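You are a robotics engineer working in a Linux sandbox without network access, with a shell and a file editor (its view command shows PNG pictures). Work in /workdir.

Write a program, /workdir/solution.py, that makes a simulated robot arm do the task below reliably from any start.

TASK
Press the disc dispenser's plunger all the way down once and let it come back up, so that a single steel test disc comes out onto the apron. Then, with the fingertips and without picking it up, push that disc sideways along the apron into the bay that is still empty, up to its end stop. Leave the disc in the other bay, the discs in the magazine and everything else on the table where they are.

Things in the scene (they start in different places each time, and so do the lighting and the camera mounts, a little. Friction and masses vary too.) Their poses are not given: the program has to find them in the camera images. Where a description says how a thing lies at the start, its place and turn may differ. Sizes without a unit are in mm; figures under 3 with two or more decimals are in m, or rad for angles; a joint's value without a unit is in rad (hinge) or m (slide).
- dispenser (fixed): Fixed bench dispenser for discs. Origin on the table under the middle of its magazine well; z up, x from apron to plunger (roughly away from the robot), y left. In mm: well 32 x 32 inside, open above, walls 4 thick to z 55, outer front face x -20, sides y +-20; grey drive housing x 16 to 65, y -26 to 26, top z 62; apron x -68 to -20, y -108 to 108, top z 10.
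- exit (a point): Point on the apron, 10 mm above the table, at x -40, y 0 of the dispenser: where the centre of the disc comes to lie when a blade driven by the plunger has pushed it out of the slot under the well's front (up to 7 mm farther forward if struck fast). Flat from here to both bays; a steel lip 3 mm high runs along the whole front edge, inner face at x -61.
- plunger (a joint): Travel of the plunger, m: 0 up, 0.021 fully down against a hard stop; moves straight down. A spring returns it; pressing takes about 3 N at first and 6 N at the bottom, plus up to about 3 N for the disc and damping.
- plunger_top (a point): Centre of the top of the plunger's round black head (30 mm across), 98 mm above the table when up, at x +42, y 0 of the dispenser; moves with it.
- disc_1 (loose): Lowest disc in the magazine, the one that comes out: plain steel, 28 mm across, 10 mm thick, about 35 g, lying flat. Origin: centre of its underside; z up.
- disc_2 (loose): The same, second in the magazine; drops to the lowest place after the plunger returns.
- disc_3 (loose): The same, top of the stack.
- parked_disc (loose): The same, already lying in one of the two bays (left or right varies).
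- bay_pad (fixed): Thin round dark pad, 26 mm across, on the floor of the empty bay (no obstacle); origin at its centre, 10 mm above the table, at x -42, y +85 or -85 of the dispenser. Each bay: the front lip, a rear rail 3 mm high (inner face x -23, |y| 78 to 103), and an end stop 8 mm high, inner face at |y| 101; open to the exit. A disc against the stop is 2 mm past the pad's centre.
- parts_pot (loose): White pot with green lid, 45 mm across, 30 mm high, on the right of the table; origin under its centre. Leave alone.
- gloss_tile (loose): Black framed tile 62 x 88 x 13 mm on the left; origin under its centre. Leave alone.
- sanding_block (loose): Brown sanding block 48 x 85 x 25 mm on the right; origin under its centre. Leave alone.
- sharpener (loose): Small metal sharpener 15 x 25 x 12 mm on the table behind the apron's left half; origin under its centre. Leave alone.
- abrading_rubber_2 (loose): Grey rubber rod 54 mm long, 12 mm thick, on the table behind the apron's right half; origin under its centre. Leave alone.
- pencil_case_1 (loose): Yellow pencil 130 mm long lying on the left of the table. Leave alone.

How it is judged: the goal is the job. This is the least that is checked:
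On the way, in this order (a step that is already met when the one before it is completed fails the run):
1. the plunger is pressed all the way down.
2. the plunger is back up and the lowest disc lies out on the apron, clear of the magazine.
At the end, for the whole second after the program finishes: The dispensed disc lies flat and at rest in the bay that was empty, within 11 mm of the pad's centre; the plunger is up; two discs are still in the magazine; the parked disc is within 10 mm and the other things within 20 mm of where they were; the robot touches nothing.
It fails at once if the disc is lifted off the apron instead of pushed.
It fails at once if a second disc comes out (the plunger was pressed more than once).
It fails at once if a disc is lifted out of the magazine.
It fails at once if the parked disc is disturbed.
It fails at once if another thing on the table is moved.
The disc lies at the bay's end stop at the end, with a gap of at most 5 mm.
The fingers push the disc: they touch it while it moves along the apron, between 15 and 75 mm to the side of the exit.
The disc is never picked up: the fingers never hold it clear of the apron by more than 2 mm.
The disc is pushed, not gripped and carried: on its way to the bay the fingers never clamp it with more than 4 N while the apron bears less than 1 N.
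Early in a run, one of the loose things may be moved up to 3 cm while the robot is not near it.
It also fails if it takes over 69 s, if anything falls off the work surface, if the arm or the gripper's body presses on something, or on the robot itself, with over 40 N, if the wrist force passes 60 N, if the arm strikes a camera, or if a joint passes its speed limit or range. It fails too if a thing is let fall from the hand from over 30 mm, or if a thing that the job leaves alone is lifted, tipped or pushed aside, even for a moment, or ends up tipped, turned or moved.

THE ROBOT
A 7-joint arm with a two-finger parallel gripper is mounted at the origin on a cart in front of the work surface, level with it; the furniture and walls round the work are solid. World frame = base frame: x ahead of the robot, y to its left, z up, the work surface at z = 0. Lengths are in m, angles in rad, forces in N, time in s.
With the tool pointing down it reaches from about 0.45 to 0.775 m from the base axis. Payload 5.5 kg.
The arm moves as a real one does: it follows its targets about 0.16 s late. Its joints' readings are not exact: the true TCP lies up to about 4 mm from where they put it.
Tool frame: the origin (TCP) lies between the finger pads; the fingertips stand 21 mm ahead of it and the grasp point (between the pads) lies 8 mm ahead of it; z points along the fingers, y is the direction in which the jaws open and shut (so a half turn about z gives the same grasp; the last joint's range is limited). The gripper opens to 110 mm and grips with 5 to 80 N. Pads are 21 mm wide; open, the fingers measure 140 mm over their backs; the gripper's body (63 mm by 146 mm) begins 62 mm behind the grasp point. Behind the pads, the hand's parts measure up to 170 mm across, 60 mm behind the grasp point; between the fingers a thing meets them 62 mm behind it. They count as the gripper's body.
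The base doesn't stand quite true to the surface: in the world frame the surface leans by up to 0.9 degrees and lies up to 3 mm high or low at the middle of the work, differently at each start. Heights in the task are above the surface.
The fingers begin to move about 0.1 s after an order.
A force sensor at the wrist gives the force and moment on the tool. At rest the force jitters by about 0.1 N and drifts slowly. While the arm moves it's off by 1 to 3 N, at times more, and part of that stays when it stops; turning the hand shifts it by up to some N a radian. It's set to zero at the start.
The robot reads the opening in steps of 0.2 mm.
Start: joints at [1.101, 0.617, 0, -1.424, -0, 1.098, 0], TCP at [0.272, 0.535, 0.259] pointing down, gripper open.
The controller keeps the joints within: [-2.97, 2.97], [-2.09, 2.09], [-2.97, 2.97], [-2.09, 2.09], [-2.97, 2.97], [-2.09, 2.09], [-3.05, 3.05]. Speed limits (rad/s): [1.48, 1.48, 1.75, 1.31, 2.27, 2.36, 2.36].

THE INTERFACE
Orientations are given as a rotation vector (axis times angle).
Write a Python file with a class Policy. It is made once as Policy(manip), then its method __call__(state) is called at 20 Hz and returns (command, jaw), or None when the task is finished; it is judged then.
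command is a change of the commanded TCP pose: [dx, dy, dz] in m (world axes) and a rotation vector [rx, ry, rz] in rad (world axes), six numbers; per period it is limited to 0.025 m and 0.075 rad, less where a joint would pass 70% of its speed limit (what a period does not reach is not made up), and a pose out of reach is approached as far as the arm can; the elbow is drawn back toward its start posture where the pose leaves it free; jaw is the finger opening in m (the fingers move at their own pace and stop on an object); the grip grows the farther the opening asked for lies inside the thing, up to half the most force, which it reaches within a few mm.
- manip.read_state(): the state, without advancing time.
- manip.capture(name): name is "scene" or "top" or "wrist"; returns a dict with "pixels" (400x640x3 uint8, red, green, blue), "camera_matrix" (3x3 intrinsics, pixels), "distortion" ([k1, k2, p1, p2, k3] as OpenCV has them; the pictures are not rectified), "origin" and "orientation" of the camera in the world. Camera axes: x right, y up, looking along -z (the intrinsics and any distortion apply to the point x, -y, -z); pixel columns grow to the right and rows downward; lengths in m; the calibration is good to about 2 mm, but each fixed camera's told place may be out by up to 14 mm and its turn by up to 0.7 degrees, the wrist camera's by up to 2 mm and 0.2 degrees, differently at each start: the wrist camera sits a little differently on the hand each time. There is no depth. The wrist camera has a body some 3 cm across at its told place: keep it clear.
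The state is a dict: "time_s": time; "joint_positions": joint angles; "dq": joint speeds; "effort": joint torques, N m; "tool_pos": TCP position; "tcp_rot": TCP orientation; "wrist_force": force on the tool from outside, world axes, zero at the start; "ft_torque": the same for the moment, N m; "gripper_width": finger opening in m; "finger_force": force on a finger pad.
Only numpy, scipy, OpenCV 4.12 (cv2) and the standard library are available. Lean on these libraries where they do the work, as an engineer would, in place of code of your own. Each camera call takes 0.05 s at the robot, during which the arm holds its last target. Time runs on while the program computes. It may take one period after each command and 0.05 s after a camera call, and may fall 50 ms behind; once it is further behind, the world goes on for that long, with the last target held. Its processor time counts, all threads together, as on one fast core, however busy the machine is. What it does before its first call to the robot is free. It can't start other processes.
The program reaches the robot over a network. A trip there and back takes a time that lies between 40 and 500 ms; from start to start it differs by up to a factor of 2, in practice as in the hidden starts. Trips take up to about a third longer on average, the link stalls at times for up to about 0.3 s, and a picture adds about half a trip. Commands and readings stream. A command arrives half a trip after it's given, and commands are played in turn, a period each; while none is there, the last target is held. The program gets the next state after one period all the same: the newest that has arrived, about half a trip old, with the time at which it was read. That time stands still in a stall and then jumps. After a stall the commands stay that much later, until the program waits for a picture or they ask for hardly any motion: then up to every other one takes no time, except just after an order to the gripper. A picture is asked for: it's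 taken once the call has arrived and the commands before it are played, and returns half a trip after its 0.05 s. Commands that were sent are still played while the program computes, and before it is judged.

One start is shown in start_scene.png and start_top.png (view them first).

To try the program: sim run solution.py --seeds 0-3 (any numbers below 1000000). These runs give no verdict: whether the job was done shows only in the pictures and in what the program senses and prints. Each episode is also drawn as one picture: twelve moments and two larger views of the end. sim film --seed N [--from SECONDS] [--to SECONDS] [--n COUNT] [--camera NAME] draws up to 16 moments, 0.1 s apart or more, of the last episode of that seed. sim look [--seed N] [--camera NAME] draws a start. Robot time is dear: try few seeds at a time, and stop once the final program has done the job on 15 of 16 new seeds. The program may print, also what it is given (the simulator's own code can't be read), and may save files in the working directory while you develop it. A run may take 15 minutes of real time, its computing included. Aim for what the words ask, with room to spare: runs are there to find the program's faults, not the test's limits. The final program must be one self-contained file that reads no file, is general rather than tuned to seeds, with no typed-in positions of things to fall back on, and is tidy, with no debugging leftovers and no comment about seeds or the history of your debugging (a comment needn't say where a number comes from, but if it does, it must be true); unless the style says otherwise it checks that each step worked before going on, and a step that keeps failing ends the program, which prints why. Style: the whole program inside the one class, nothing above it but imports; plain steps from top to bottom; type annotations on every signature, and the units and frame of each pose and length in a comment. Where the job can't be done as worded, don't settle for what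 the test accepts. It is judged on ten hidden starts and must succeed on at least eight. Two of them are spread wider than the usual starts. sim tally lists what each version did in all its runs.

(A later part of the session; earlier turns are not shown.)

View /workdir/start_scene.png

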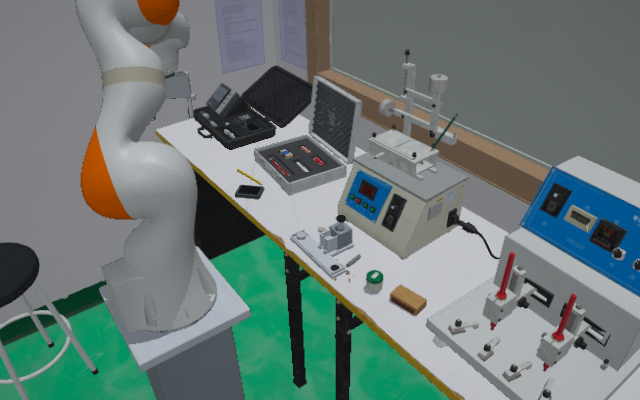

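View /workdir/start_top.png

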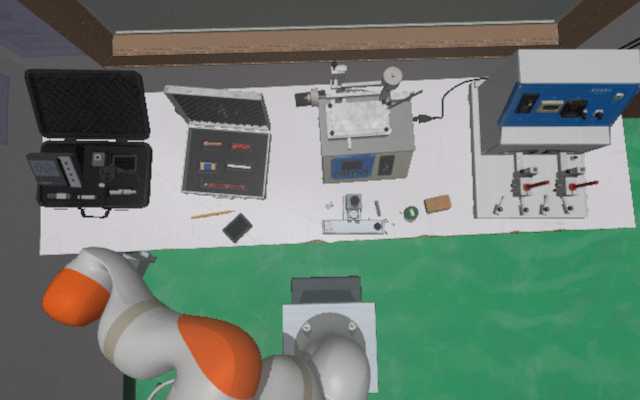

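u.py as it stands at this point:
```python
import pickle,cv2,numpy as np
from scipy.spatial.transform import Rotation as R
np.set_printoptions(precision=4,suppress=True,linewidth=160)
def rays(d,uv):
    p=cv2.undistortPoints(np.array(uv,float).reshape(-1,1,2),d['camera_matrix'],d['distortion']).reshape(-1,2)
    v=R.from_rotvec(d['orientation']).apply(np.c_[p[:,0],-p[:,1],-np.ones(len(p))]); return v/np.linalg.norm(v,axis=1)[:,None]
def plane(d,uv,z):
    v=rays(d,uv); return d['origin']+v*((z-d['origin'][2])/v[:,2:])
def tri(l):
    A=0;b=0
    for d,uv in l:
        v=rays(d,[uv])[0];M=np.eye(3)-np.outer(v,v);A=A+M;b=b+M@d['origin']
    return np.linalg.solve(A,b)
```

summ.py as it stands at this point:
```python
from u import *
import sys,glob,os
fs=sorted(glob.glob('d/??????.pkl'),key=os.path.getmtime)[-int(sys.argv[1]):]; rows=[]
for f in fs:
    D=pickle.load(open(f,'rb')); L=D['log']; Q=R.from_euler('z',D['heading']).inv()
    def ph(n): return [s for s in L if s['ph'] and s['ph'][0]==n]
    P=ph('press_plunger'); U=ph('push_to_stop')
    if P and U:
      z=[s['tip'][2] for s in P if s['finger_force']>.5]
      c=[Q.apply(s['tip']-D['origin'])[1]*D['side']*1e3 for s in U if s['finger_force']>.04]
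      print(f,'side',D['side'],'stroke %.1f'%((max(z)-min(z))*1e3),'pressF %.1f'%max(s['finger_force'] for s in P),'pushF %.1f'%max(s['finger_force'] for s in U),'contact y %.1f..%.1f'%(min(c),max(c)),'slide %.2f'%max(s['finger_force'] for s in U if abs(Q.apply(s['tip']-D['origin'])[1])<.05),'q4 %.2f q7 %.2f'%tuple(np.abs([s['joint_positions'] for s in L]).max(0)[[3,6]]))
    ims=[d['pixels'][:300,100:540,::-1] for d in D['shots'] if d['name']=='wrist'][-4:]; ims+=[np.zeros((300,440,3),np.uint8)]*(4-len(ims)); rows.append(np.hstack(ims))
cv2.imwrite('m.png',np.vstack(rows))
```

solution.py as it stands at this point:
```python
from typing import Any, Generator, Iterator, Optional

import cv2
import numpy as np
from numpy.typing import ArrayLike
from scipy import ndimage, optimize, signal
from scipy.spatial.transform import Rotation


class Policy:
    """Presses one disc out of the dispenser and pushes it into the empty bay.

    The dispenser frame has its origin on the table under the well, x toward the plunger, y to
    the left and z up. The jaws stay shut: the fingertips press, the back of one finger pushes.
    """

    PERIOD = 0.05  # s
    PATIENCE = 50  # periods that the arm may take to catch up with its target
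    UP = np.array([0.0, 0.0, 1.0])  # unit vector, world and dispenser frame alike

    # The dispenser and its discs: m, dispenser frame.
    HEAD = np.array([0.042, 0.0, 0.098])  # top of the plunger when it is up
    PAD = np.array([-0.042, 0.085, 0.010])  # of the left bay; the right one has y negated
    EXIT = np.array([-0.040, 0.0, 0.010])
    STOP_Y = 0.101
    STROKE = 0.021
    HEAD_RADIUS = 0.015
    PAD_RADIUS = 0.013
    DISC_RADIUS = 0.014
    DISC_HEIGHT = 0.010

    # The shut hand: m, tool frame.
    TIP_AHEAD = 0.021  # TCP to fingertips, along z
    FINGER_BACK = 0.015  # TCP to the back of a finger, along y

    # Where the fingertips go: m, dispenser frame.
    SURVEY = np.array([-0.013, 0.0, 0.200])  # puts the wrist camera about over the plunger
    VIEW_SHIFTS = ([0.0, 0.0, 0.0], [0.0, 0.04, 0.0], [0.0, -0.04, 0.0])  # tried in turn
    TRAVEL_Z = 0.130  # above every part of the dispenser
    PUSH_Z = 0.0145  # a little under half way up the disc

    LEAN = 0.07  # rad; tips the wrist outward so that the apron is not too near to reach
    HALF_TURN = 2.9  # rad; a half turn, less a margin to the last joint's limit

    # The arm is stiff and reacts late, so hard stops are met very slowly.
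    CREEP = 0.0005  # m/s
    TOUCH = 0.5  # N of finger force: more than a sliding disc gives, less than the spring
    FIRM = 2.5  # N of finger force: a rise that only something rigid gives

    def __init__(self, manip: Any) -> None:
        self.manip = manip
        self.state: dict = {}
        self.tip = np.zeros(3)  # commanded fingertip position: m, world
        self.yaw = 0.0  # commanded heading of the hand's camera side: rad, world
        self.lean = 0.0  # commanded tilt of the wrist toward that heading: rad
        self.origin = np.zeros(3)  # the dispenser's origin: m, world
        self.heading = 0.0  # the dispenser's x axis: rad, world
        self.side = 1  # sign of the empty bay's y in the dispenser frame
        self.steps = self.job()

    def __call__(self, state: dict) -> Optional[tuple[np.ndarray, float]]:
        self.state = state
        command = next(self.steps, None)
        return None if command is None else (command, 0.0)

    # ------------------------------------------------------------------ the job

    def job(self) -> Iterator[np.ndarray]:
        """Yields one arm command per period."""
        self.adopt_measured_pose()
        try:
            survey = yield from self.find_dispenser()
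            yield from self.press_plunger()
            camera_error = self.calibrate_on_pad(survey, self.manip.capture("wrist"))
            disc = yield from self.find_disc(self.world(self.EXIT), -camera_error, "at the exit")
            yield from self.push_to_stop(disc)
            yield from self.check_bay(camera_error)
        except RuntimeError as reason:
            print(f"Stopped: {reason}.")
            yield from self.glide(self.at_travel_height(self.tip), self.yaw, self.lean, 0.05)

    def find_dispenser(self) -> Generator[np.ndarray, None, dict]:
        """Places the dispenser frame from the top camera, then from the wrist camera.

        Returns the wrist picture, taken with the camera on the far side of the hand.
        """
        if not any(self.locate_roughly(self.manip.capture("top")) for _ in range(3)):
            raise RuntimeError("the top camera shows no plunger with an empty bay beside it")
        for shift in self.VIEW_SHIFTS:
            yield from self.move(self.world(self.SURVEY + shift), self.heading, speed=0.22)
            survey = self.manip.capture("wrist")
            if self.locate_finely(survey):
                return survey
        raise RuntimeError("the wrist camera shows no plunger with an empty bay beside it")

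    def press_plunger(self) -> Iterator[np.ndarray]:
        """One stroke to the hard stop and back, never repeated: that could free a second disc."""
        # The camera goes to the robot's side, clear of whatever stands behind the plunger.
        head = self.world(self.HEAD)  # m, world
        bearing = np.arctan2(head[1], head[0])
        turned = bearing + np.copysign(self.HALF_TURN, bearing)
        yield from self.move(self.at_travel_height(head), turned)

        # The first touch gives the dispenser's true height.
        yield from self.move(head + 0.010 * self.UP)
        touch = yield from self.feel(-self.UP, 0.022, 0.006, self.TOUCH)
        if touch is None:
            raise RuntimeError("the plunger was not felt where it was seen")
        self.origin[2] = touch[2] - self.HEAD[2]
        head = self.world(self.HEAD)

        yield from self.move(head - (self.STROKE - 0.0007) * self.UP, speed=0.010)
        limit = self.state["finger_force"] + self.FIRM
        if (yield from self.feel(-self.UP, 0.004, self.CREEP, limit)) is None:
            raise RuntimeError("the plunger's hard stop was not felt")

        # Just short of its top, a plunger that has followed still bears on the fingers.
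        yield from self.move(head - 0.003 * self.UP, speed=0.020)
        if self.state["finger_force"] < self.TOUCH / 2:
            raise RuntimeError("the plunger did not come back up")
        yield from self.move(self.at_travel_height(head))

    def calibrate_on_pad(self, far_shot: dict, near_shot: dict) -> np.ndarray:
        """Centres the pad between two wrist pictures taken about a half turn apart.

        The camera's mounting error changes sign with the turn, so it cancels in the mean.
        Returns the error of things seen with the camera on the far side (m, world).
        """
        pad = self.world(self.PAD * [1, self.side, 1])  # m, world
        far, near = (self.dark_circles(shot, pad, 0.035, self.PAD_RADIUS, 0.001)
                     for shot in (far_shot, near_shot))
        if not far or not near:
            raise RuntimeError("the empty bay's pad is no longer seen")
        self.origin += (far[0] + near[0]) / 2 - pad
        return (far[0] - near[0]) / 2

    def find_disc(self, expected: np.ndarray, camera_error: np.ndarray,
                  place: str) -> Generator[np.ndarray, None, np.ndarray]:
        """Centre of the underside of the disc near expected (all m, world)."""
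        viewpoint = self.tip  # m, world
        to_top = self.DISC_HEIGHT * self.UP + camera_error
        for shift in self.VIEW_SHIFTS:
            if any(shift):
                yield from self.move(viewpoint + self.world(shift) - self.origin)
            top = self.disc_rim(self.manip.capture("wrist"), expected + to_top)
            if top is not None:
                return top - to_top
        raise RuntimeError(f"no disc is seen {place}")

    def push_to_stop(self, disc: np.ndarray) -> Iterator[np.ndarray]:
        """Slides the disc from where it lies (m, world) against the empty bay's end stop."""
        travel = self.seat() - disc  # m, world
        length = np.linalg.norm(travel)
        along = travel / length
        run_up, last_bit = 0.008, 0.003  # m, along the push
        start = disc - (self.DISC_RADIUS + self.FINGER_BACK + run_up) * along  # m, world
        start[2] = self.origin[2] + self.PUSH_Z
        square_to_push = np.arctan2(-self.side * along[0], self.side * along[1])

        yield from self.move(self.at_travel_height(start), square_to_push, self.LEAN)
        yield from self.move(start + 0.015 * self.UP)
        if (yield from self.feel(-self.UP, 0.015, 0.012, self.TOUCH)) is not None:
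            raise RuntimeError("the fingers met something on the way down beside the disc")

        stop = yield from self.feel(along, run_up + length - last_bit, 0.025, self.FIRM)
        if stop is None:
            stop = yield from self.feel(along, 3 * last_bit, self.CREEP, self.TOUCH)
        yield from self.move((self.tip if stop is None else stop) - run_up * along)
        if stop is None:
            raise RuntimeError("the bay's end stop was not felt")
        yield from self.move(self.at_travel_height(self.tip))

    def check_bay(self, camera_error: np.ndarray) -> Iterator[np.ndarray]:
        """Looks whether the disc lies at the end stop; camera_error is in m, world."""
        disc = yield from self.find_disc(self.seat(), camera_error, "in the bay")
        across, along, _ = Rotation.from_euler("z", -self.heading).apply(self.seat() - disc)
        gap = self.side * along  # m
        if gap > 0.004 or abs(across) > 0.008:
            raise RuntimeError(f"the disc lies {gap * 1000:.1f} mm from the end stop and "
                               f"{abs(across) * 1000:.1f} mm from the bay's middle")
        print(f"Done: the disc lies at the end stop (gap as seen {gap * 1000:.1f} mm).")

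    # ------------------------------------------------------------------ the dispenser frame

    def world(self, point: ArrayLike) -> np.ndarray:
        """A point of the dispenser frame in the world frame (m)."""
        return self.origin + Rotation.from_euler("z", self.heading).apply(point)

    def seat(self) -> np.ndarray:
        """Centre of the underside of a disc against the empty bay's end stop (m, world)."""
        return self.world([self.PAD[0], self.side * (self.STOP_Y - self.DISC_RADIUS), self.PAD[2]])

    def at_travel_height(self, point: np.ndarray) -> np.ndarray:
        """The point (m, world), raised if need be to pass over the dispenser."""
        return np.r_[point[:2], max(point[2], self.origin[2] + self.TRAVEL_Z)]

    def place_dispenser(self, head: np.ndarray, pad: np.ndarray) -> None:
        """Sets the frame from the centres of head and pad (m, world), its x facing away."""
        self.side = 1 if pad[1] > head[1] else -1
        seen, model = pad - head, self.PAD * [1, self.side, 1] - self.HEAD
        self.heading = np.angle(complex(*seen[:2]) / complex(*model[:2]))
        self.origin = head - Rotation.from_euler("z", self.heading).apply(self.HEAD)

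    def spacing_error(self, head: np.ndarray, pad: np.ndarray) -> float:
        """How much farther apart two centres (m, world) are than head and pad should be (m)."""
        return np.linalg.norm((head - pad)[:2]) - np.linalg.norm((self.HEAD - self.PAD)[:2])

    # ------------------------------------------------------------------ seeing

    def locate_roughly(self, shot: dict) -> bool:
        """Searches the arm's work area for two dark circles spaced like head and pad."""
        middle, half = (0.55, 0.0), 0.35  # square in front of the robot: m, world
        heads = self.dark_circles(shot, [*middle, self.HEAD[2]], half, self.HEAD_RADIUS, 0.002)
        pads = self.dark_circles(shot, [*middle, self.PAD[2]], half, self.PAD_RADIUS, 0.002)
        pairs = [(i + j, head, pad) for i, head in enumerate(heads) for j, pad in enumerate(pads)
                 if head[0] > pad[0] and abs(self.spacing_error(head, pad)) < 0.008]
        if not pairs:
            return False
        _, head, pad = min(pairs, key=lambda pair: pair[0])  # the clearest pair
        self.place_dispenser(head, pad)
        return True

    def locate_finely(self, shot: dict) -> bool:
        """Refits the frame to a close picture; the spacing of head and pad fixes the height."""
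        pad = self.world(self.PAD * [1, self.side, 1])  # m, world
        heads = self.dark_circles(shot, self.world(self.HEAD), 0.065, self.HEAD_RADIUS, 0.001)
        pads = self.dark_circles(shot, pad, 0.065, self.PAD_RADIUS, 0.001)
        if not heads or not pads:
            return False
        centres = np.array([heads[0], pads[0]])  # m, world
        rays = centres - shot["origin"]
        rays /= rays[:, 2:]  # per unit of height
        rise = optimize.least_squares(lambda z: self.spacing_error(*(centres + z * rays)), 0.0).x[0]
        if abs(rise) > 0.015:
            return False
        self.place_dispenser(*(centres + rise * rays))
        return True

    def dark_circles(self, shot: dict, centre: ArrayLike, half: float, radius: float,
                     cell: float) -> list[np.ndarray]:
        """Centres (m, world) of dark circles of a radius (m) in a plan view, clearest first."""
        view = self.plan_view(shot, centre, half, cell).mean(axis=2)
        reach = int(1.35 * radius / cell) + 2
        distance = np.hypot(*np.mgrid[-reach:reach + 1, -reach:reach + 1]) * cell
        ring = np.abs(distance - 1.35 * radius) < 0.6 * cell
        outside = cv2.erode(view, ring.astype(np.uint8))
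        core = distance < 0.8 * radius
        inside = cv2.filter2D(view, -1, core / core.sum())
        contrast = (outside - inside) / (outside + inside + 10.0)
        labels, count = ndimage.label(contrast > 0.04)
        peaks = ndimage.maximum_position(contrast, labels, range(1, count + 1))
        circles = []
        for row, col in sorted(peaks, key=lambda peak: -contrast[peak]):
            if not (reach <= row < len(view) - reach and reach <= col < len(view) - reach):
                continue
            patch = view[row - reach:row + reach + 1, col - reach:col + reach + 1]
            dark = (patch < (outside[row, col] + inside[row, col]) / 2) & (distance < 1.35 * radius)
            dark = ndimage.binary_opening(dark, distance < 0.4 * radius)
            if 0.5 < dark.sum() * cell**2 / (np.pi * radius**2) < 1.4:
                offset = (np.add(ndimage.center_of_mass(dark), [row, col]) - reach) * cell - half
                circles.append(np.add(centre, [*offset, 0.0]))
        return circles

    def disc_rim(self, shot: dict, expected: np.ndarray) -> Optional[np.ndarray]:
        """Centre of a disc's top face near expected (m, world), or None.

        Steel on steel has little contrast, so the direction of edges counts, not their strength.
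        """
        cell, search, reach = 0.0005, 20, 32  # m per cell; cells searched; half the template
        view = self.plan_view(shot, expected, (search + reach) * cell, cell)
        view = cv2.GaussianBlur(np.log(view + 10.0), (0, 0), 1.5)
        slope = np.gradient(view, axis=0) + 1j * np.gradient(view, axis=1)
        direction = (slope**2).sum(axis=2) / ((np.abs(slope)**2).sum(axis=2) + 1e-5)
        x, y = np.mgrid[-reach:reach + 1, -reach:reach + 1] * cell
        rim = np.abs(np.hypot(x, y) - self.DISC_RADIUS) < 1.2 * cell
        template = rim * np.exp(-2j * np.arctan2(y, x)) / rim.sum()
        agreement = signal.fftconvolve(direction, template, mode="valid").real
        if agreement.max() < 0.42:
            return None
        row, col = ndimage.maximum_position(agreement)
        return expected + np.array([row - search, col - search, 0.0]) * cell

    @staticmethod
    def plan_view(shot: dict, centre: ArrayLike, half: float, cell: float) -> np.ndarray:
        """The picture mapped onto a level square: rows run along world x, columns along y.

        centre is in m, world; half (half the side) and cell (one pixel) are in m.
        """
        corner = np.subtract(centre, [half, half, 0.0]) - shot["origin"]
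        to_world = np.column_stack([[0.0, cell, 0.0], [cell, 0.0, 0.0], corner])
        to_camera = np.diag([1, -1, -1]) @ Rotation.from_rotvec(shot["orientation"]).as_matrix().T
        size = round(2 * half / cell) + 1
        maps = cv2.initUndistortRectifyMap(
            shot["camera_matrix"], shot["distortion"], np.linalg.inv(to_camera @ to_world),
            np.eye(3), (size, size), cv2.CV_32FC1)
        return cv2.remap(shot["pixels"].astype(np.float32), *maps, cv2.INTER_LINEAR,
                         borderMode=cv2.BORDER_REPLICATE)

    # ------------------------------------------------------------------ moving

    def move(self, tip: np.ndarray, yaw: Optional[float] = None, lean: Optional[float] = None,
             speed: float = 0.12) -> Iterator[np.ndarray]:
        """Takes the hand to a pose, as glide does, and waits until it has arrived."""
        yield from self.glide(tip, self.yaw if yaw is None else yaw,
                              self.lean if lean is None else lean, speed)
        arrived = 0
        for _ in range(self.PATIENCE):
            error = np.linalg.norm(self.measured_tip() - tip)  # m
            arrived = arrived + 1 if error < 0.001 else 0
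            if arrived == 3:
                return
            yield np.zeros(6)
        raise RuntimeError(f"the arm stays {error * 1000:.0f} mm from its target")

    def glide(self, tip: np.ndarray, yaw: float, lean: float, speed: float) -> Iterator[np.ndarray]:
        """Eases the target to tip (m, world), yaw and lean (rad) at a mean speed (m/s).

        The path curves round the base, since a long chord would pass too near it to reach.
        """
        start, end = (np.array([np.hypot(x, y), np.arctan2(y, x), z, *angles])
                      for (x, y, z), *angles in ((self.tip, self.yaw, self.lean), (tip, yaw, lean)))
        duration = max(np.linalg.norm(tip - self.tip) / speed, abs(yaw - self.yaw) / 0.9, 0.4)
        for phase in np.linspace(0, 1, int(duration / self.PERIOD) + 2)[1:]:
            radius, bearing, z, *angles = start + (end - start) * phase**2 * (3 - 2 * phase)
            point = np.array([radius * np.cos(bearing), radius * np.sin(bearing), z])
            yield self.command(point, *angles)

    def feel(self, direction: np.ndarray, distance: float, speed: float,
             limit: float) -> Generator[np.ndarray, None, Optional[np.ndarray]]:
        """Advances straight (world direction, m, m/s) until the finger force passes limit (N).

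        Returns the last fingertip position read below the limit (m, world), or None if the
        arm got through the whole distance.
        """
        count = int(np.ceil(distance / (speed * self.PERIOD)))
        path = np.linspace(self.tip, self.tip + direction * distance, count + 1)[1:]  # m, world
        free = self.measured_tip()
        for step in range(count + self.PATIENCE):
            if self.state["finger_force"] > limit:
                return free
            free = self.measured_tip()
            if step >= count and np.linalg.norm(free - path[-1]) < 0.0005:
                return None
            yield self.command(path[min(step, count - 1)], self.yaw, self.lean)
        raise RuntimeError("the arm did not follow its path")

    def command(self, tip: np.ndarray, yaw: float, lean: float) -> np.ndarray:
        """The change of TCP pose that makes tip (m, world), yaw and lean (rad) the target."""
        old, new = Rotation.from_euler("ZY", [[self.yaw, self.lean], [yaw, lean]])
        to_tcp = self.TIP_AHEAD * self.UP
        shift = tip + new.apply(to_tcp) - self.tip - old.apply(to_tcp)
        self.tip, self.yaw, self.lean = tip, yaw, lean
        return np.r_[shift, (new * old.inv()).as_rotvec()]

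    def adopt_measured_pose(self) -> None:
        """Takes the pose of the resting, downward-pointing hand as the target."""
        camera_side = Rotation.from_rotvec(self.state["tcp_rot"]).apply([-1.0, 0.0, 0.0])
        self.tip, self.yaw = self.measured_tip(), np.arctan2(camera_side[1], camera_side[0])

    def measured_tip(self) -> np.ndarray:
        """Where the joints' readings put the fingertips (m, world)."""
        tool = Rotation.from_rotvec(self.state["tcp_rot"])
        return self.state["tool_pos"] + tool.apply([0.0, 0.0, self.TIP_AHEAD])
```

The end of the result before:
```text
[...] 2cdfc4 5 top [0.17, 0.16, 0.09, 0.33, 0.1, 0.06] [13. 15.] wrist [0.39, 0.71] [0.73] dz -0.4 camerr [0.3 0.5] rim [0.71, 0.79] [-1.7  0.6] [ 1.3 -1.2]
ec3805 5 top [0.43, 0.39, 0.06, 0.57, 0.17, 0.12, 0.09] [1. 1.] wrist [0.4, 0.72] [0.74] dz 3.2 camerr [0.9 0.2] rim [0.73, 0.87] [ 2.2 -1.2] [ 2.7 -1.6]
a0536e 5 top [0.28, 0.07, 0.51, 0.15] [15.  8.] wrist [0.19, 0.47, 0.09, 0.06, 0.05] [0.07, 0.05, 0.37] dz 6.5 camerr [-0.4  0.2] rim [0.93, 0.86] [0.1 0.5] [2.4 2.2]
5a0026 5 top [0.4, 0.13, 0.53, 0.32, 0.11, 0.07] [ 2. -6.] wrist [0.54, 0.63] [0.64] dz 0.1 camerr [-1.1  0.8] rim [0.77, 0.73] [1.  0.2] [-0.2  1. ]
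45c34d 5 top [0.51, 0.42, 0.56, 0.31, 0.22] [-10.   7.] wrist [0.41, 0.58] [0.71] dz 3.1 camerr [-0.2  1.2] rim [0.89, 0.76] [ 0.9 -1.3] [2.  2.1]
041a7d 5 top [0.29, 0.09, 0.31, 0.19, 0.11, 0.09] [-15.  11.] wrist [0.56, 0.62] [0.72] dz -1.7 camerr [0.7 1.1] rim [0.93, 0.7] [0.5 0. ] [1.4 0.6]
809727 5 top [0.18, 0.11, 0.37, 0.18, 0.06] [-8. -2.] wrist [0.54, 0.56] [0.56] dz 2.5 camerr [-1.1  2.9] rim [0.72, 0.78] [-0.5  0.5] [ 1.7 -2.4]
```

```bash
cd /workdir; cat > t6.py <<'E'
from u import *
from solution import Policy
import glob,os
p=Policy(None);T=[]
for f in sorted(glob.glob('d/??????.pkl'),key=os.path.getmtime)[-8:]:
    D=pickle.load(open(f,'rb')); S=D['shots'];p.origin=D['origin'];p.heading=D['heading'];p.side=D['side'];col=[]
    for c,r in((p.world(p.HEAD),.015),(p.world(p.PAD*[1,p.side,1]),.013)):
        a=p.dark_circles(S[1],c,.065,r,.001)[0]; o=[]
        for rr in (r-.0005,r,r+.0005):
            p.DISC_RADIUS=rr; b=p.disc_rim(S[1],a); o.append(None if b is None else ((b-a)[:2]*1e3).round(1))
        print(f,r,o)
        v=p.plan_view(S[1],a,.028,.00025)[::-1,::-1,::-1]; v=cv2.normalize(v**.6,None,0,255,cv2.NORM_MINMAX).astype(np.uint8).copy(); cv2.circle(v,(112,112),int(r/.00025),(0,0,255)); col.append(v)
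    T.append(np.vstack(col))
cv2.imwrite('m.png',np.hstack(T))
E
python3 t6.py
```

View /workdir/m.png

```text
d/8fa621.pkl 0.015 [array([ 0. , -0.5]), array([ 0.5, -0.5]), array([ 0.5, -0.5])]
d/8fa621.pkl 0.013 [array([0., 0.]), array([0., 0.]), array([0., 0.])]
d/2cdfc4.pkl 0.015 [array([0., 0.]), array([ 0. , -0.5]), array([ 0. , -0.5])]
d/2cdfc4.pkl 0.013 [array([0., 0.]), array([0., 0.]), array([0., 0.])]
d/ec3805.pkl 0.015 [array([0. , 0.5]), array([0. , 0.5]), array([0.5, 0. ])]
d/ec3805.pkl 0.013 [array([0., 0.]), array([0., 0.]), array([0., 0.])]
d/a0536e.pkl 0.015 [array([0., 0.]), array([0.5, 0. ]), array([0.5, 0.5])]
d/a0536e.pkl 0.013 [array([0., 0.]), array([0., 0.]), array([0., 0.])]
d/5a0026.pkl 0.015 [array([0., 0.]), array([0., 0.]), array([0., 0.])]
d/5a0026.pkl 0.013 [array([ 0. , -0.5]), array([ 0. , -0.5]), array([-0.5, -0.5])]
d/45c34d.pkl 0.015 [array([0., 0.]), array([0., 0.]), array([0., 0.])]
d/45c34d.pkl 0.013 [array([0., 0.]), array([0., 0.]), array([0., 0.])]
d/041a7d.pkl 0.015 [array([0.5, 0. ]), array([0.5, 0. ]), array([0.5, 0. ])]
d/041a7d.pkl 0.013 [array([ 0. , -0.5]), array([0., 0.]), array([0., 0.])]
d/809727.pkl 0.015 [array([0.5, 0. ]), array([0.5, 0. ]), array([0.5, 0. ])]
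d/809727.pkl 0.013 [array([0., 0.]), array([0., 0.]), array([ 0. , -0.5])]
```

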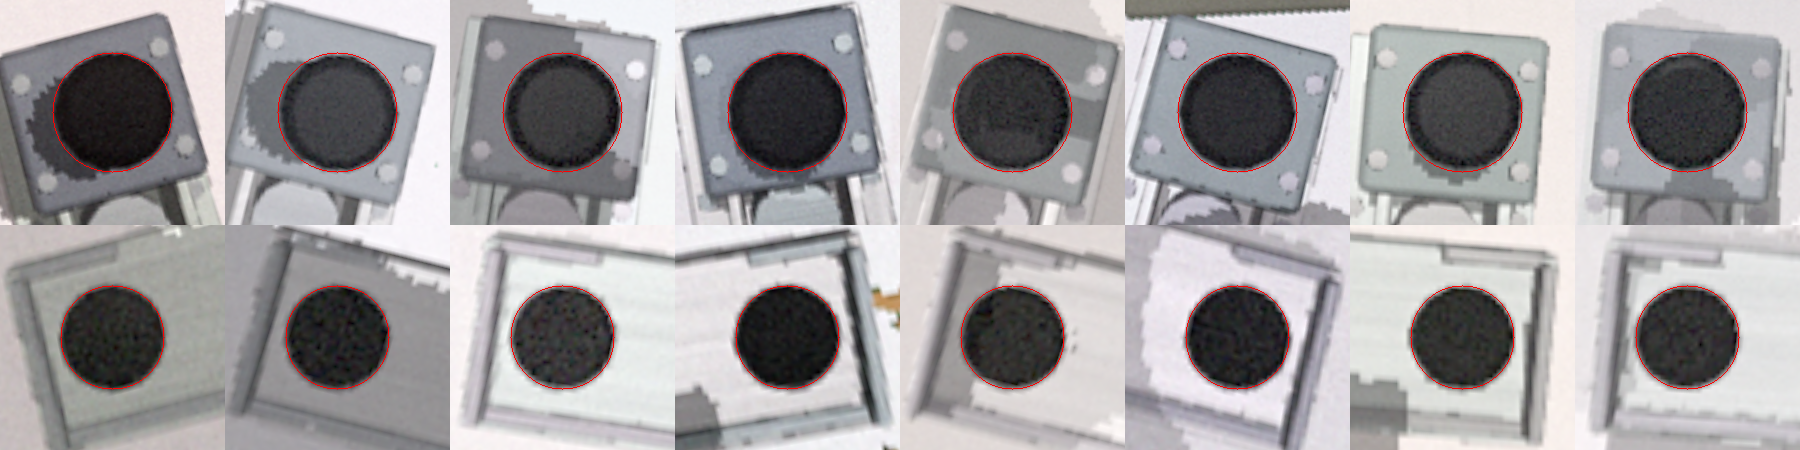

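```bash
cd /workdir; sed -i 's/head + 0.010 \* self.UP/head + 0.015 * self.UP/; s/self.feel(-self.UP, 0.022, 0.006/self.feel(-self.UP, 0.030, 0.006/; s/run_up, last_bit = 0.008, 0.003/run_up, last_bit = 0.006, 0.003/' solution.py
cat solution.py tail.py > dev.py; cat >> dev.py <<'E'
    nf = 0; nr = 0
    def locate_finely(s, shot):
        s.nf += 1
        return s.nf > 1 and _Base.locate_finely(s, shot)
    def disc_rim(s, shot, e):
        s.nr += 1
        r = _Base.disc_rim(s, shot, e); print('rim', None if r is None else ((r-e)*1000).round(1))
        return r if s.nr in (3, 5) else None
E
sim run dev.py --seeds 146; cat solution.py tail.py > dev.py; sim run dev.py --seeds 197,132; python3 summ.py 3
```

View /workdir/m.png

```text
seed 146: ran (50.03 s, 0.05 s of it while the program computed)
  peaks (forces smoothed over 0.04 s; joint_speed as a share of its limit): {'wrist_N': 17.19, 'joint_speed': 0.51}
  printed:
    rim [1. 0. 0.]
    rim [-0.5 -1.   0. ]
    rim [ 0.5 -0.5  0. ]
    rim [ 2.  -1.5  0. ]
    rim [ 1.5 -1.   0. ]
    Done: the disc lies at the end stop (gap as seen 0.9 mm).
    tag 109d78 origin [ 4.579e-01 -1.568e-01 -3.000e-04] heading -5.4 side 1
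seed 146 drawn, picture: /workdir/pics/film_13_146.png
1 run
seed 197: ran (44.87 s)
  peaks (forces smoothed over 0.04 s; joint_speed as a share of its limit): {'wrist_N': 17.88, 'joint_speed': 0.52}
  printed:
    Done: the disc lies at the end stop (gap as seen 1.0 mm).
    tag ec6d28 origin [ 0.4677  0.0415 -0.001 ] heading 1.5 side -1
seed 132: ran (43.51 s, 0.07 s of it while the program computed)
  peaks (forces smoothed over 0.04 s; joint_speed as a share of its limit): {'wrist_N': 16.23, 'joint_speed': 0.52}
  printed:
    Done: the disc lies at the end stop (gap as seen 2.0 mm).
    tag 355e98 origin [ 0.454  -0.0461  0.0013] heading 12.5 side -1
seed 132 drawn, picture: /workdir/pics/film_15_132.png
seed 197 drawn, picture: /workdir/pics/film_15_197.png
2 run
d/109d78.pkl side 1 stroke 20.9 pressF 8.2 pushF 1.2 contact y -26.9..58.9 slide 0.05 q4 1.97 q7 2.94
d/355e98.pkl side -1 stroke 21.1 pressF 8.0 pushF 1.1 contact y -26.7..58.7 slide 0.07 q4 2.05 q7 2.87
d/ec6d28.pkl side -1 stroke 21.1 pressF 8.5 pushF 1.4 contact y -27.1..58.9 slide 0.08 q4 1.99 q7 2.87
```

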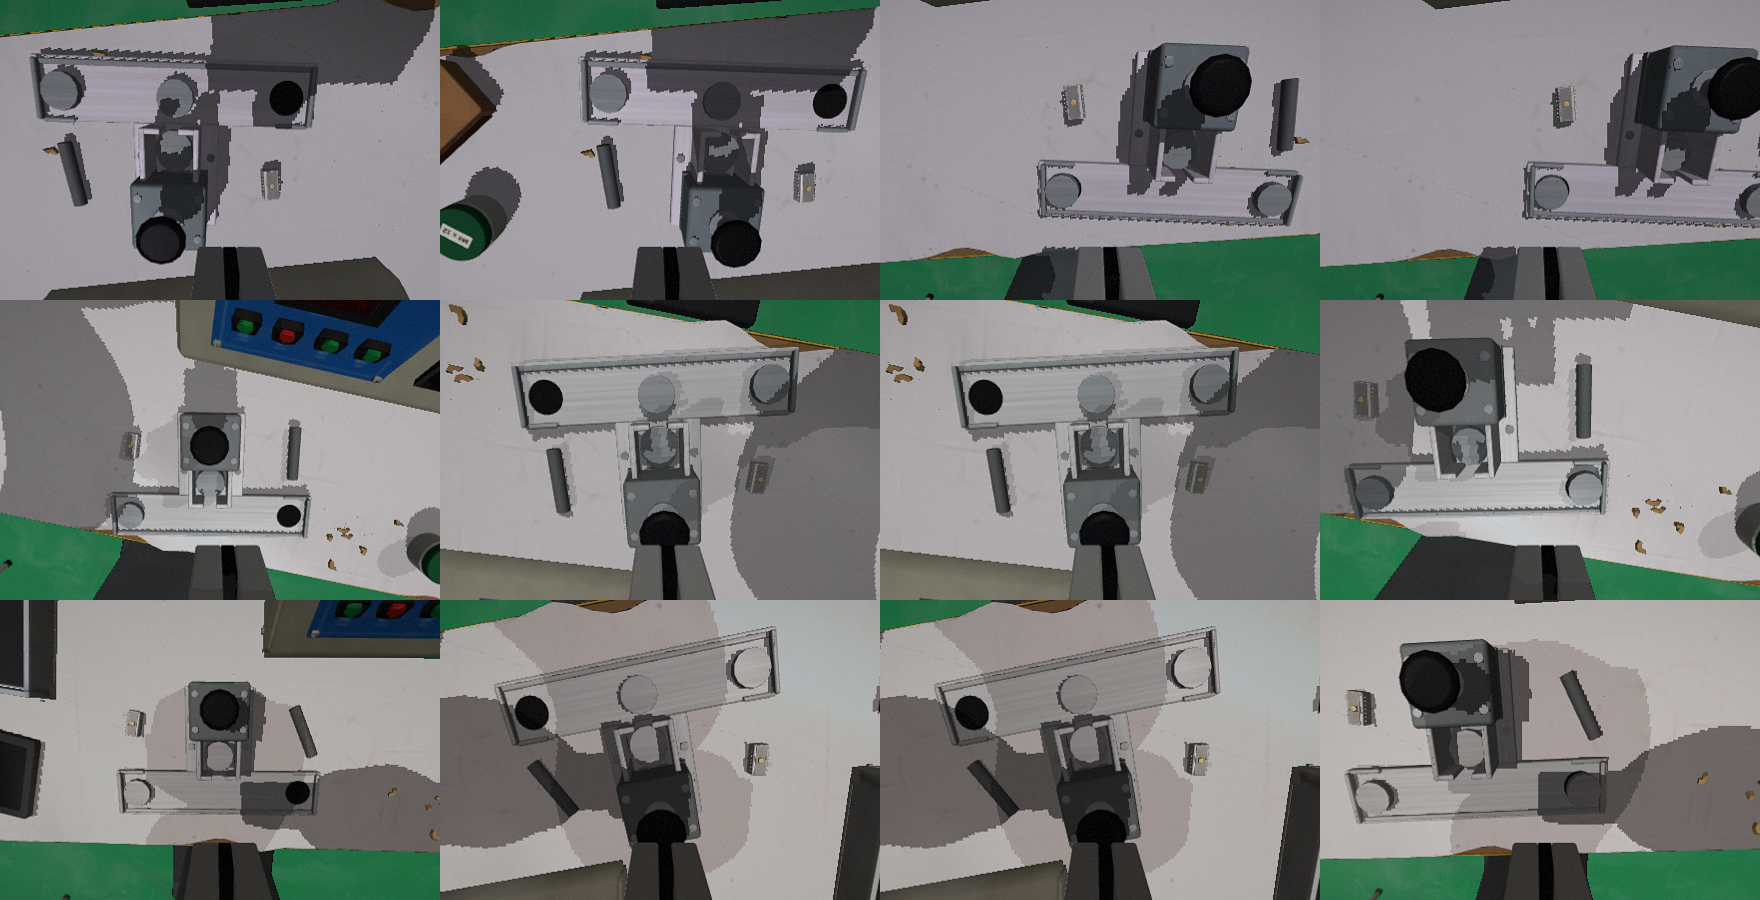

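```bash
cd /workdir; python3 - <<'E'
s=open('solution.py').read()
s=s.replace('''    LEAN = 0.07  # rad; tips the wrist outward so that the apron is not too near to reach
''','''    # Near the base the wrist leans outward, or the elbow would have to fold past its limit.
    LEAN_RADII = (0.39, 0.43)  # m from the base axis
    LEAN_ANGLES = (0.12, 0.0)  # rad at those radii
''')
s=s.replace('''
        yield from self.move(self.at_travel_height(start), square_to_push, self.LEAN)
''','''        nearest = min(np.hypot(*point[:2]) for point in (start, disc, self.seat()))  # m
        lean = np.interp(nearest, self.LEAN_RADII, self.LEAN_ANGLES)

        yield from self.move(self.at_travel_height(start), square_to_push, lean)
''')
s=s.replace("square_to_push = np.arctan2(-self.side * along[0], self.side * along[1])","square_to_push = np.arctan2(-self.side * along[0], self.side * along[1])  # rad, world")
open('solution.py','w').write(s)
E
cat solution.py tail.py > dev.py; echo "    LEAN_ANGLES = (0.12, 0.12)" >> dev.py; sim run dev.py --seeds 141;  cat solution.py tail.py > dev.py; sim run dev.py --seeds 176; python3 summ.py 2; awk 'length>100' solution.py
```

```text
seed 141: ran (42.25 s)
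  peaks (forces smoothed over 0.04 s; joint_speed as a share of its limit): {'wrist_N': 15.95, 'joint_speed': 0.51}
  printed:
    Done: the disc lies at the end stop (gap as seen 1.4 mm).
    tag 9d1953 origin [0.4534 0.0609 0.0016] heading -11.1 side 1
seed 141 drawn, picture: /workdir/pics/film_16_141.png
1 run
seed 176: ran (47.53 s)
  peaks (forces smoothed over 0.04 s; joint_speed as a share of its limit): {'wrist_N': 20.78, 'joint_speed': 0.52}
  printed:
    Done: the disc lies at the end stop (gap as seen 2.2 mm).
    tag eb6800 origin [ 0.4559 -0.0292 -0.0023] heading 12.5 side -1
seed 176 drawn, picture: /workdir/pics/film_17_176.png
1 run
d/9d1953.pkl side 1 stroke 21.2 pressF 7.7 pushF 1.1 contact y -27.7..58.1 slide 0.05 q4 2.01 q7 2.87
d/eb6800.pkl side -1 stroke 21.2 pressF 10.2 pushF 1.4 contact y -27.0..58.9 slide 0.07 q4 2.05 q7 2.87
```

```bash
cd /workdir; python3 -c "
from u import *
for t in ('eb6800','9d1953','355e98'):
  L=pickle.load(open(f'd/{t}.pkl','rb'))['log']
  for ph in ('find_dispenser','push_to_stop'):
    s=min([s for s in L if s['ph'][:1]==[ph]],key=lambda s:s['joint_positions'][3]);print(t,s['ph'],s['tip'],s['joint_positions'][3])
  print('push wrist force', max(np.linalg.norm(s['wrist_force']) for s in L if s['ph'][:1]==['push_to_stop']))
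"
```

```text
eb6800 ['find_dispenser', 'move'] [ 0.451  -0.0346  0.2   ] -1.9261058513328488
eb6800 ['push_to_stop', 'move'] [ 0.4137 -0.0029  0.0753] -2.047034050711158
push wrist force 2.5065943215215714
9d1953 ['find_dispenser', 'move'] [0.4349 0.0556 0.2   ] -1.9658271714343005
9d1953 ['push_to_stop', 'move', 'glide'] [0.4079 0.0337 0.0816] -2.005009033501722
push wrist force 3.309176378348409
355e98 ['find_dispenser', 'move'] [ 0.4542 -0.0564  0.2   ] -1.9106012534156644
355e98 ['push_to_stop', 'move'] [ 0.4078 -0.0205  0.0857] -2.0469525427818014
push wrist force 2.68189421727404
```

```bash
cd /workdir; sim run solution.py --seeds 5000-5003; sim run solution.py --seeds 5004-5007
```

```text
seed 5000: ran (43.97 s)
  peaks (forces smoothed over 0.04 s; joint_speed as a share of its limit): {'wrist_N': 17.47, 'joint_speed': 0.5}
  printed:
    Done: the disc lies at the end stop (gap as seen 0.9 mm).
seed 5001: ran (45.88 s)
  peaks (forces smoothed over 0.04 s; joint_speed as a share of its limit): {'wrist_N': 17.33, 'joint_speed': 0.5}
  printed:
    Done: the disc lies at the end stop (gap as seen 1.6 mm).
seed 5002: ran (47.02 s)
  peaks (forces smoothed over 0.04 s; joint_speed as a share of its limit): {'wrist_N': 20.42, 'joint_speed': 0.5}
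  printed:
    Done: the disc lies at the end stop (gap as seen 1.1 mm).
seed 5003: ran (43.69 s)
  peaks (forces smoothed over 0.04 s; joint_speed as a share of its limit): {'wrist_N': 20.04, 'joint_speed': 0.51}
  printed:
    Done: the disc lies at the end stop (gap as seen 1.5 mm).
seed 5000 drawn, picture: /workdir/pics/film_21_5000.png
seed 5001 drawn, picture: /workdir/pics/film_21_5001.png
seed 5002 drawn, picture: /workdir/pics/film_21_5002.png
seed 5003 drawn, picture: /workdir/pics/film_21_5003.png
4 run
seed 5004: ran (45.15 s)
  peaks (forces smoothed over 0.04 s; joint_speed as a share of its limit): {'wrist_N': 17.15, 'joint_speed': 0.51}
  printed:
    Done: the disc lies at the end stop (gap as seen 1.4 mm).
seed 5005: ran (44.21 s)
  peaks (forces smoothed over 0.04 s; joint_speed as a share of its limit): {'wrist_N': 20.06, 'joint_speed': 0.52}
  printed:
    Done: the disc lies at the end stop (gap as seen 1.5 mm).
seed 5006: ran (47.93 s, 0.05 s of it while the program computed)
  peaks (forces smoothed over 0.04 s; joint_speed as a share of its limit): {'wrist_N': 22.05, 'joint_speed': 0.5}
  printed:
    Done: the disc lies at the end stop (gap as seen 1.5 mm).
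seed 5007: ran (48.18 s)
  peaks (forces smoothed over 0.04 s; joint_speed as a share of its limit): {'wrist_N': 22.83, 'joint_speed': 0.52}
  printed:
    Done: the disc lies at the end stop (gap as seen 0.9 mm).
seed 5004 drawn, picture: /workdir/pics/film_25_5004.png
seed 5005 drawn, picture: /workdir/pics/film_25_5005.png
seed 5006 drawn, picture: /workdir/pics/film_25_5006.png
seed 5007 drawn, picture: /workdir/pics/film_25_5007.png
4 run
```

```bash
cd /workdir; sim run solution.py --seeds 5008-5011 | grep -v drawn; sim run solution.py --seeds 5012-5015 | grep -v drawn; python3 -c "
import cv2,glob,numpy as np
T=[];U=[]
for s in range(5000,5016):
    im=cv2.imread(glob.glob(f'pics/film_*_{s}.png')[0]); v=cv2.resize(im[690:990,40:560],None,fx=.9,fy=.9,interpolation=cv2.INTER_AREA); cv2.putText(v,str(s),(5,260),0,.6,(0,0,255),2); T.append(v)
    U.append(np.hstack([cv2.resize(im[y+70:y+200,x+80:x+230],None,fx=1.55,fy=1.55,interpolation=cv2.INTER_CUBIC) for x,y in((0,0),(900,450))]))
for n,A in(('m',T),('b',U)): cv2.imwrite(n+'.png',np.vstack([np.hstack(A[i:i+4]) for i in range(0,16,4)]))"; sim tally
```

View /workdir/m.png

View /workdir/b.png

```text
seed 5008: ran (44.33 s)
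  peaks (forces smoothed over 0.04 s; joint_speed as a share of its limit): {'wrist_N': 16.19, 'joint_speed': 0.52}
  printed:
    Done: the disc lies at the end stop (gap as seen 1.6 mm).
seed 5009: ran (47.07 s)
  peaks (forces smoothed over 0.04 s; joint_speed as a share of its limit): {'wrist_N': 19.11, 'joint_speed': 0.49}
  printed:
    Done: the disc lies at the end stop (gap as seen 0.5 mm).
seed 5010: ran (44.28 s)
  peaks (forces smoothed over 0.04 s; joint_speed as a share of its limit): {'wrist_N': 19.97, 'joint_speed': 0.51}
  printed:
    Done: the disc lies at the end stop (gap as seen 1.3 mm).
seed 5011: ran (47.48 s)
  peaks (forces smoothed over 0.04 s; joint_speed as a share of its limit): {'wrist_N': 19.27, 'joint_speed': 0.5}
  printed:
    Done: the disc lies at the end stop (gap as seen 1.3 mm).
4 run
seed 5012: ran (44.38 s)
  peaks (forces smoothed over 0.04 s; joint_speed as a share of its limit): {'wrist_N': 16.34, 'joint_speed': 0.49}
  printed:
    Done: the disc lies at the end stop (gap as seen 1.5 mm).
seed 5013: ran (41.88 s, 0.07 s of it while the program computed)
  peaks (forces smoothed over 0.04 s; joint_speed as a share of its limit): {'wrist_N': 18.24, 'joint_speed': 0.52}
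  printed:
    Done: the disc lies at the end stop (gap as seen 1.3 mm).
seed 5014: ran (41.38 s)
  peaks (forces smoothed over 0.04 s; joint_speed as a share of its limit): {'wrist_N': 16.55, 'joint_speed': 0.51}
  printed:
    Done: the disc lies at the end stop (gap as seen 1.5 mm).
seed 5015: ran (44.38 s)
  peaks (forces smoothed over 0.04 s; joint_speed as a share of its limit): {'wrist_N': 16.2, 'joint_speed': 0.52}
  printed:
    Done: the disc lies at the end stop (gap as seen 1.9 mm).
4 run
version 1, probe.py: 1 runs, on seeds 0; peak wrist force 0 N, highest fall 0 mm, largest shift of a thing to be left alone 0 mm
version 2, explore.py: 1 runs, on seeds 0; peak wrist force 2 N, highest fall 0 mm, largest shift of a thing to be left alone 0 mm
version 3, dev.py: 1 runs, on seeds 1; peak wrist force 2 N, highest fall 0 mm, largest shift of a thing to be left alone 0 mm
version 4, dev.py: 1 runs, on seeds 1; peak wrist force 50 N, highest fall 0 mm, largest shift of a thing to be left alone 0 mm
version 5, dev.py: 4 runs, on seeds 5,9,21,25; peak wrist force 20 N, highest fall 1 mm, largest shift of a thing to be left alone 0 mm
version 6, dev.py: 4 runs, on seeds 4,17,23,25; peak wrist force 20 N, highest fall 1 mm, largest shift of a thing to be left alone 0 mm
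version 7, dev.py: 1 runs, on seeds 146; peak wrist force 17 N, highest fall 1 mm, largest shift of a thing to be left alone 0 mm
version 8, dev.py: 2 runs, on seeds 132,197; peak wrist force 18 N, highest fall 1 mm, largest shift of a thing to be left alone 0 mm
version 9, dev.py: 1 runs, on seeds 141; peak wrist force 16 N, highest fall 0 mm, largest shift of a thing to be left alone 0 mm
version 10, dev.py: 1 runs, on seeds 176; peak wrist force 21 N, highest fall 0 mm, largest shift of a thing to be left alone 0 mm
version 11, solution.py as it stands: 16 runs, on seeds 5000-5015; peak wrist force 23 N, highest fall 1 mm, largest shift of a thing to be left alone 0 mm
```

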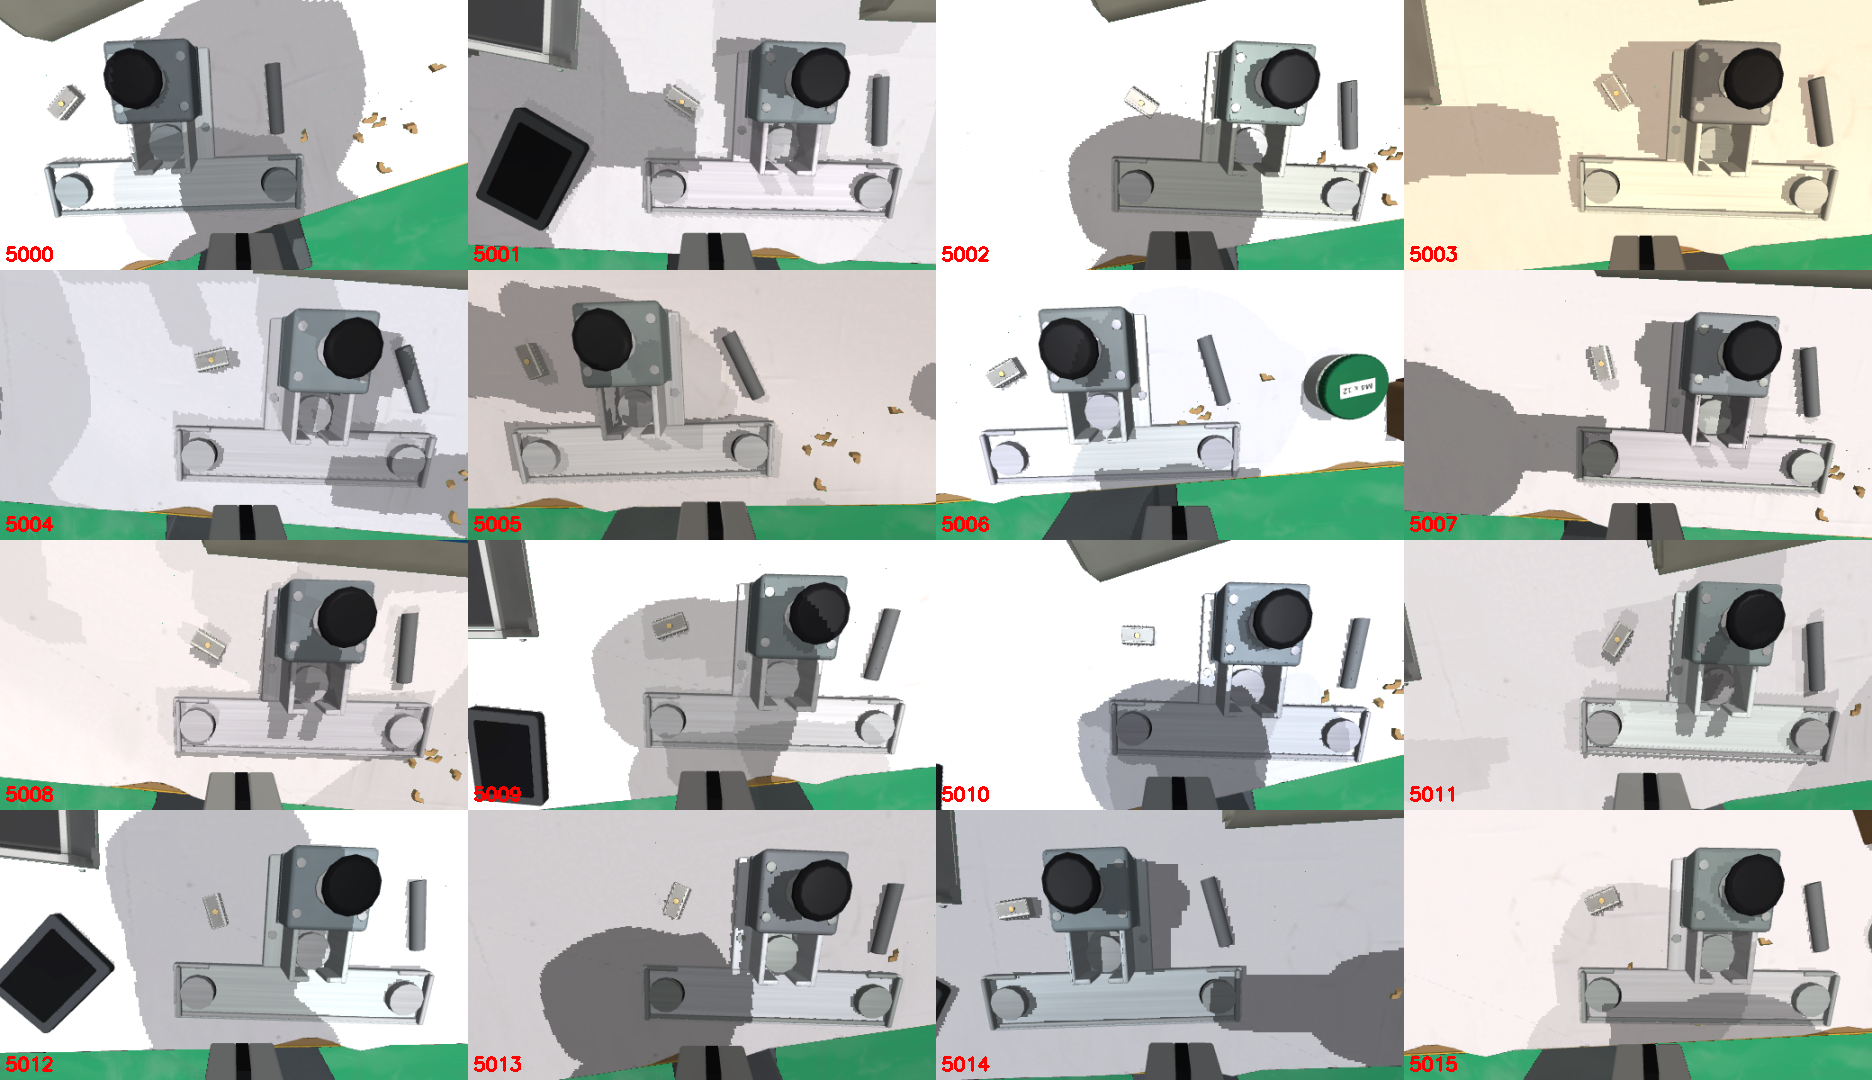

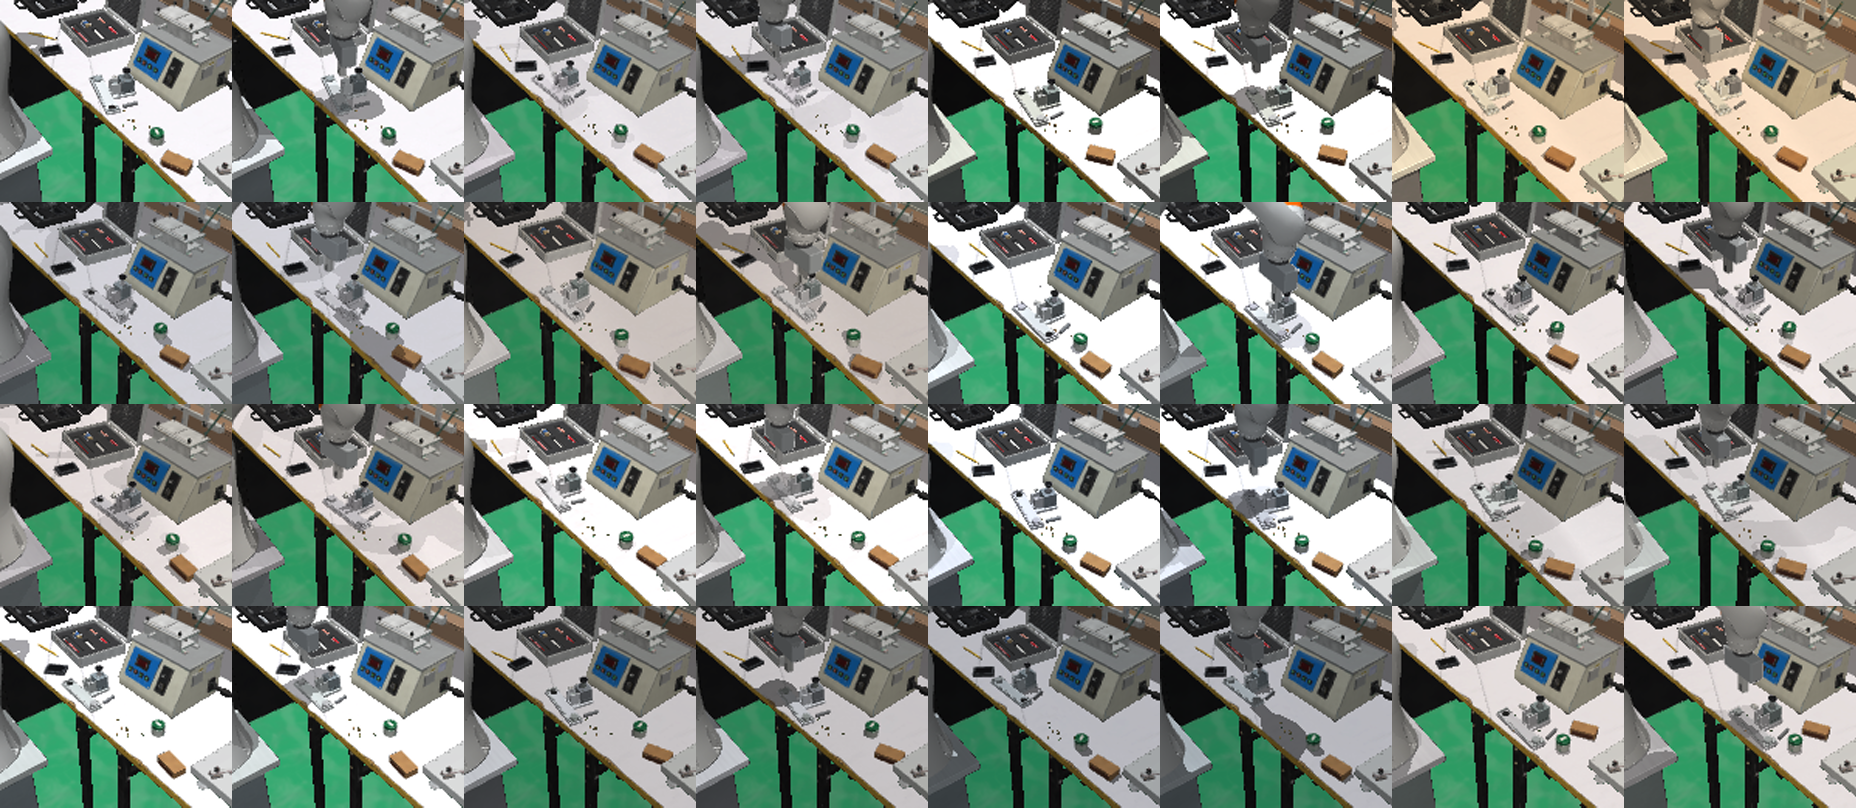

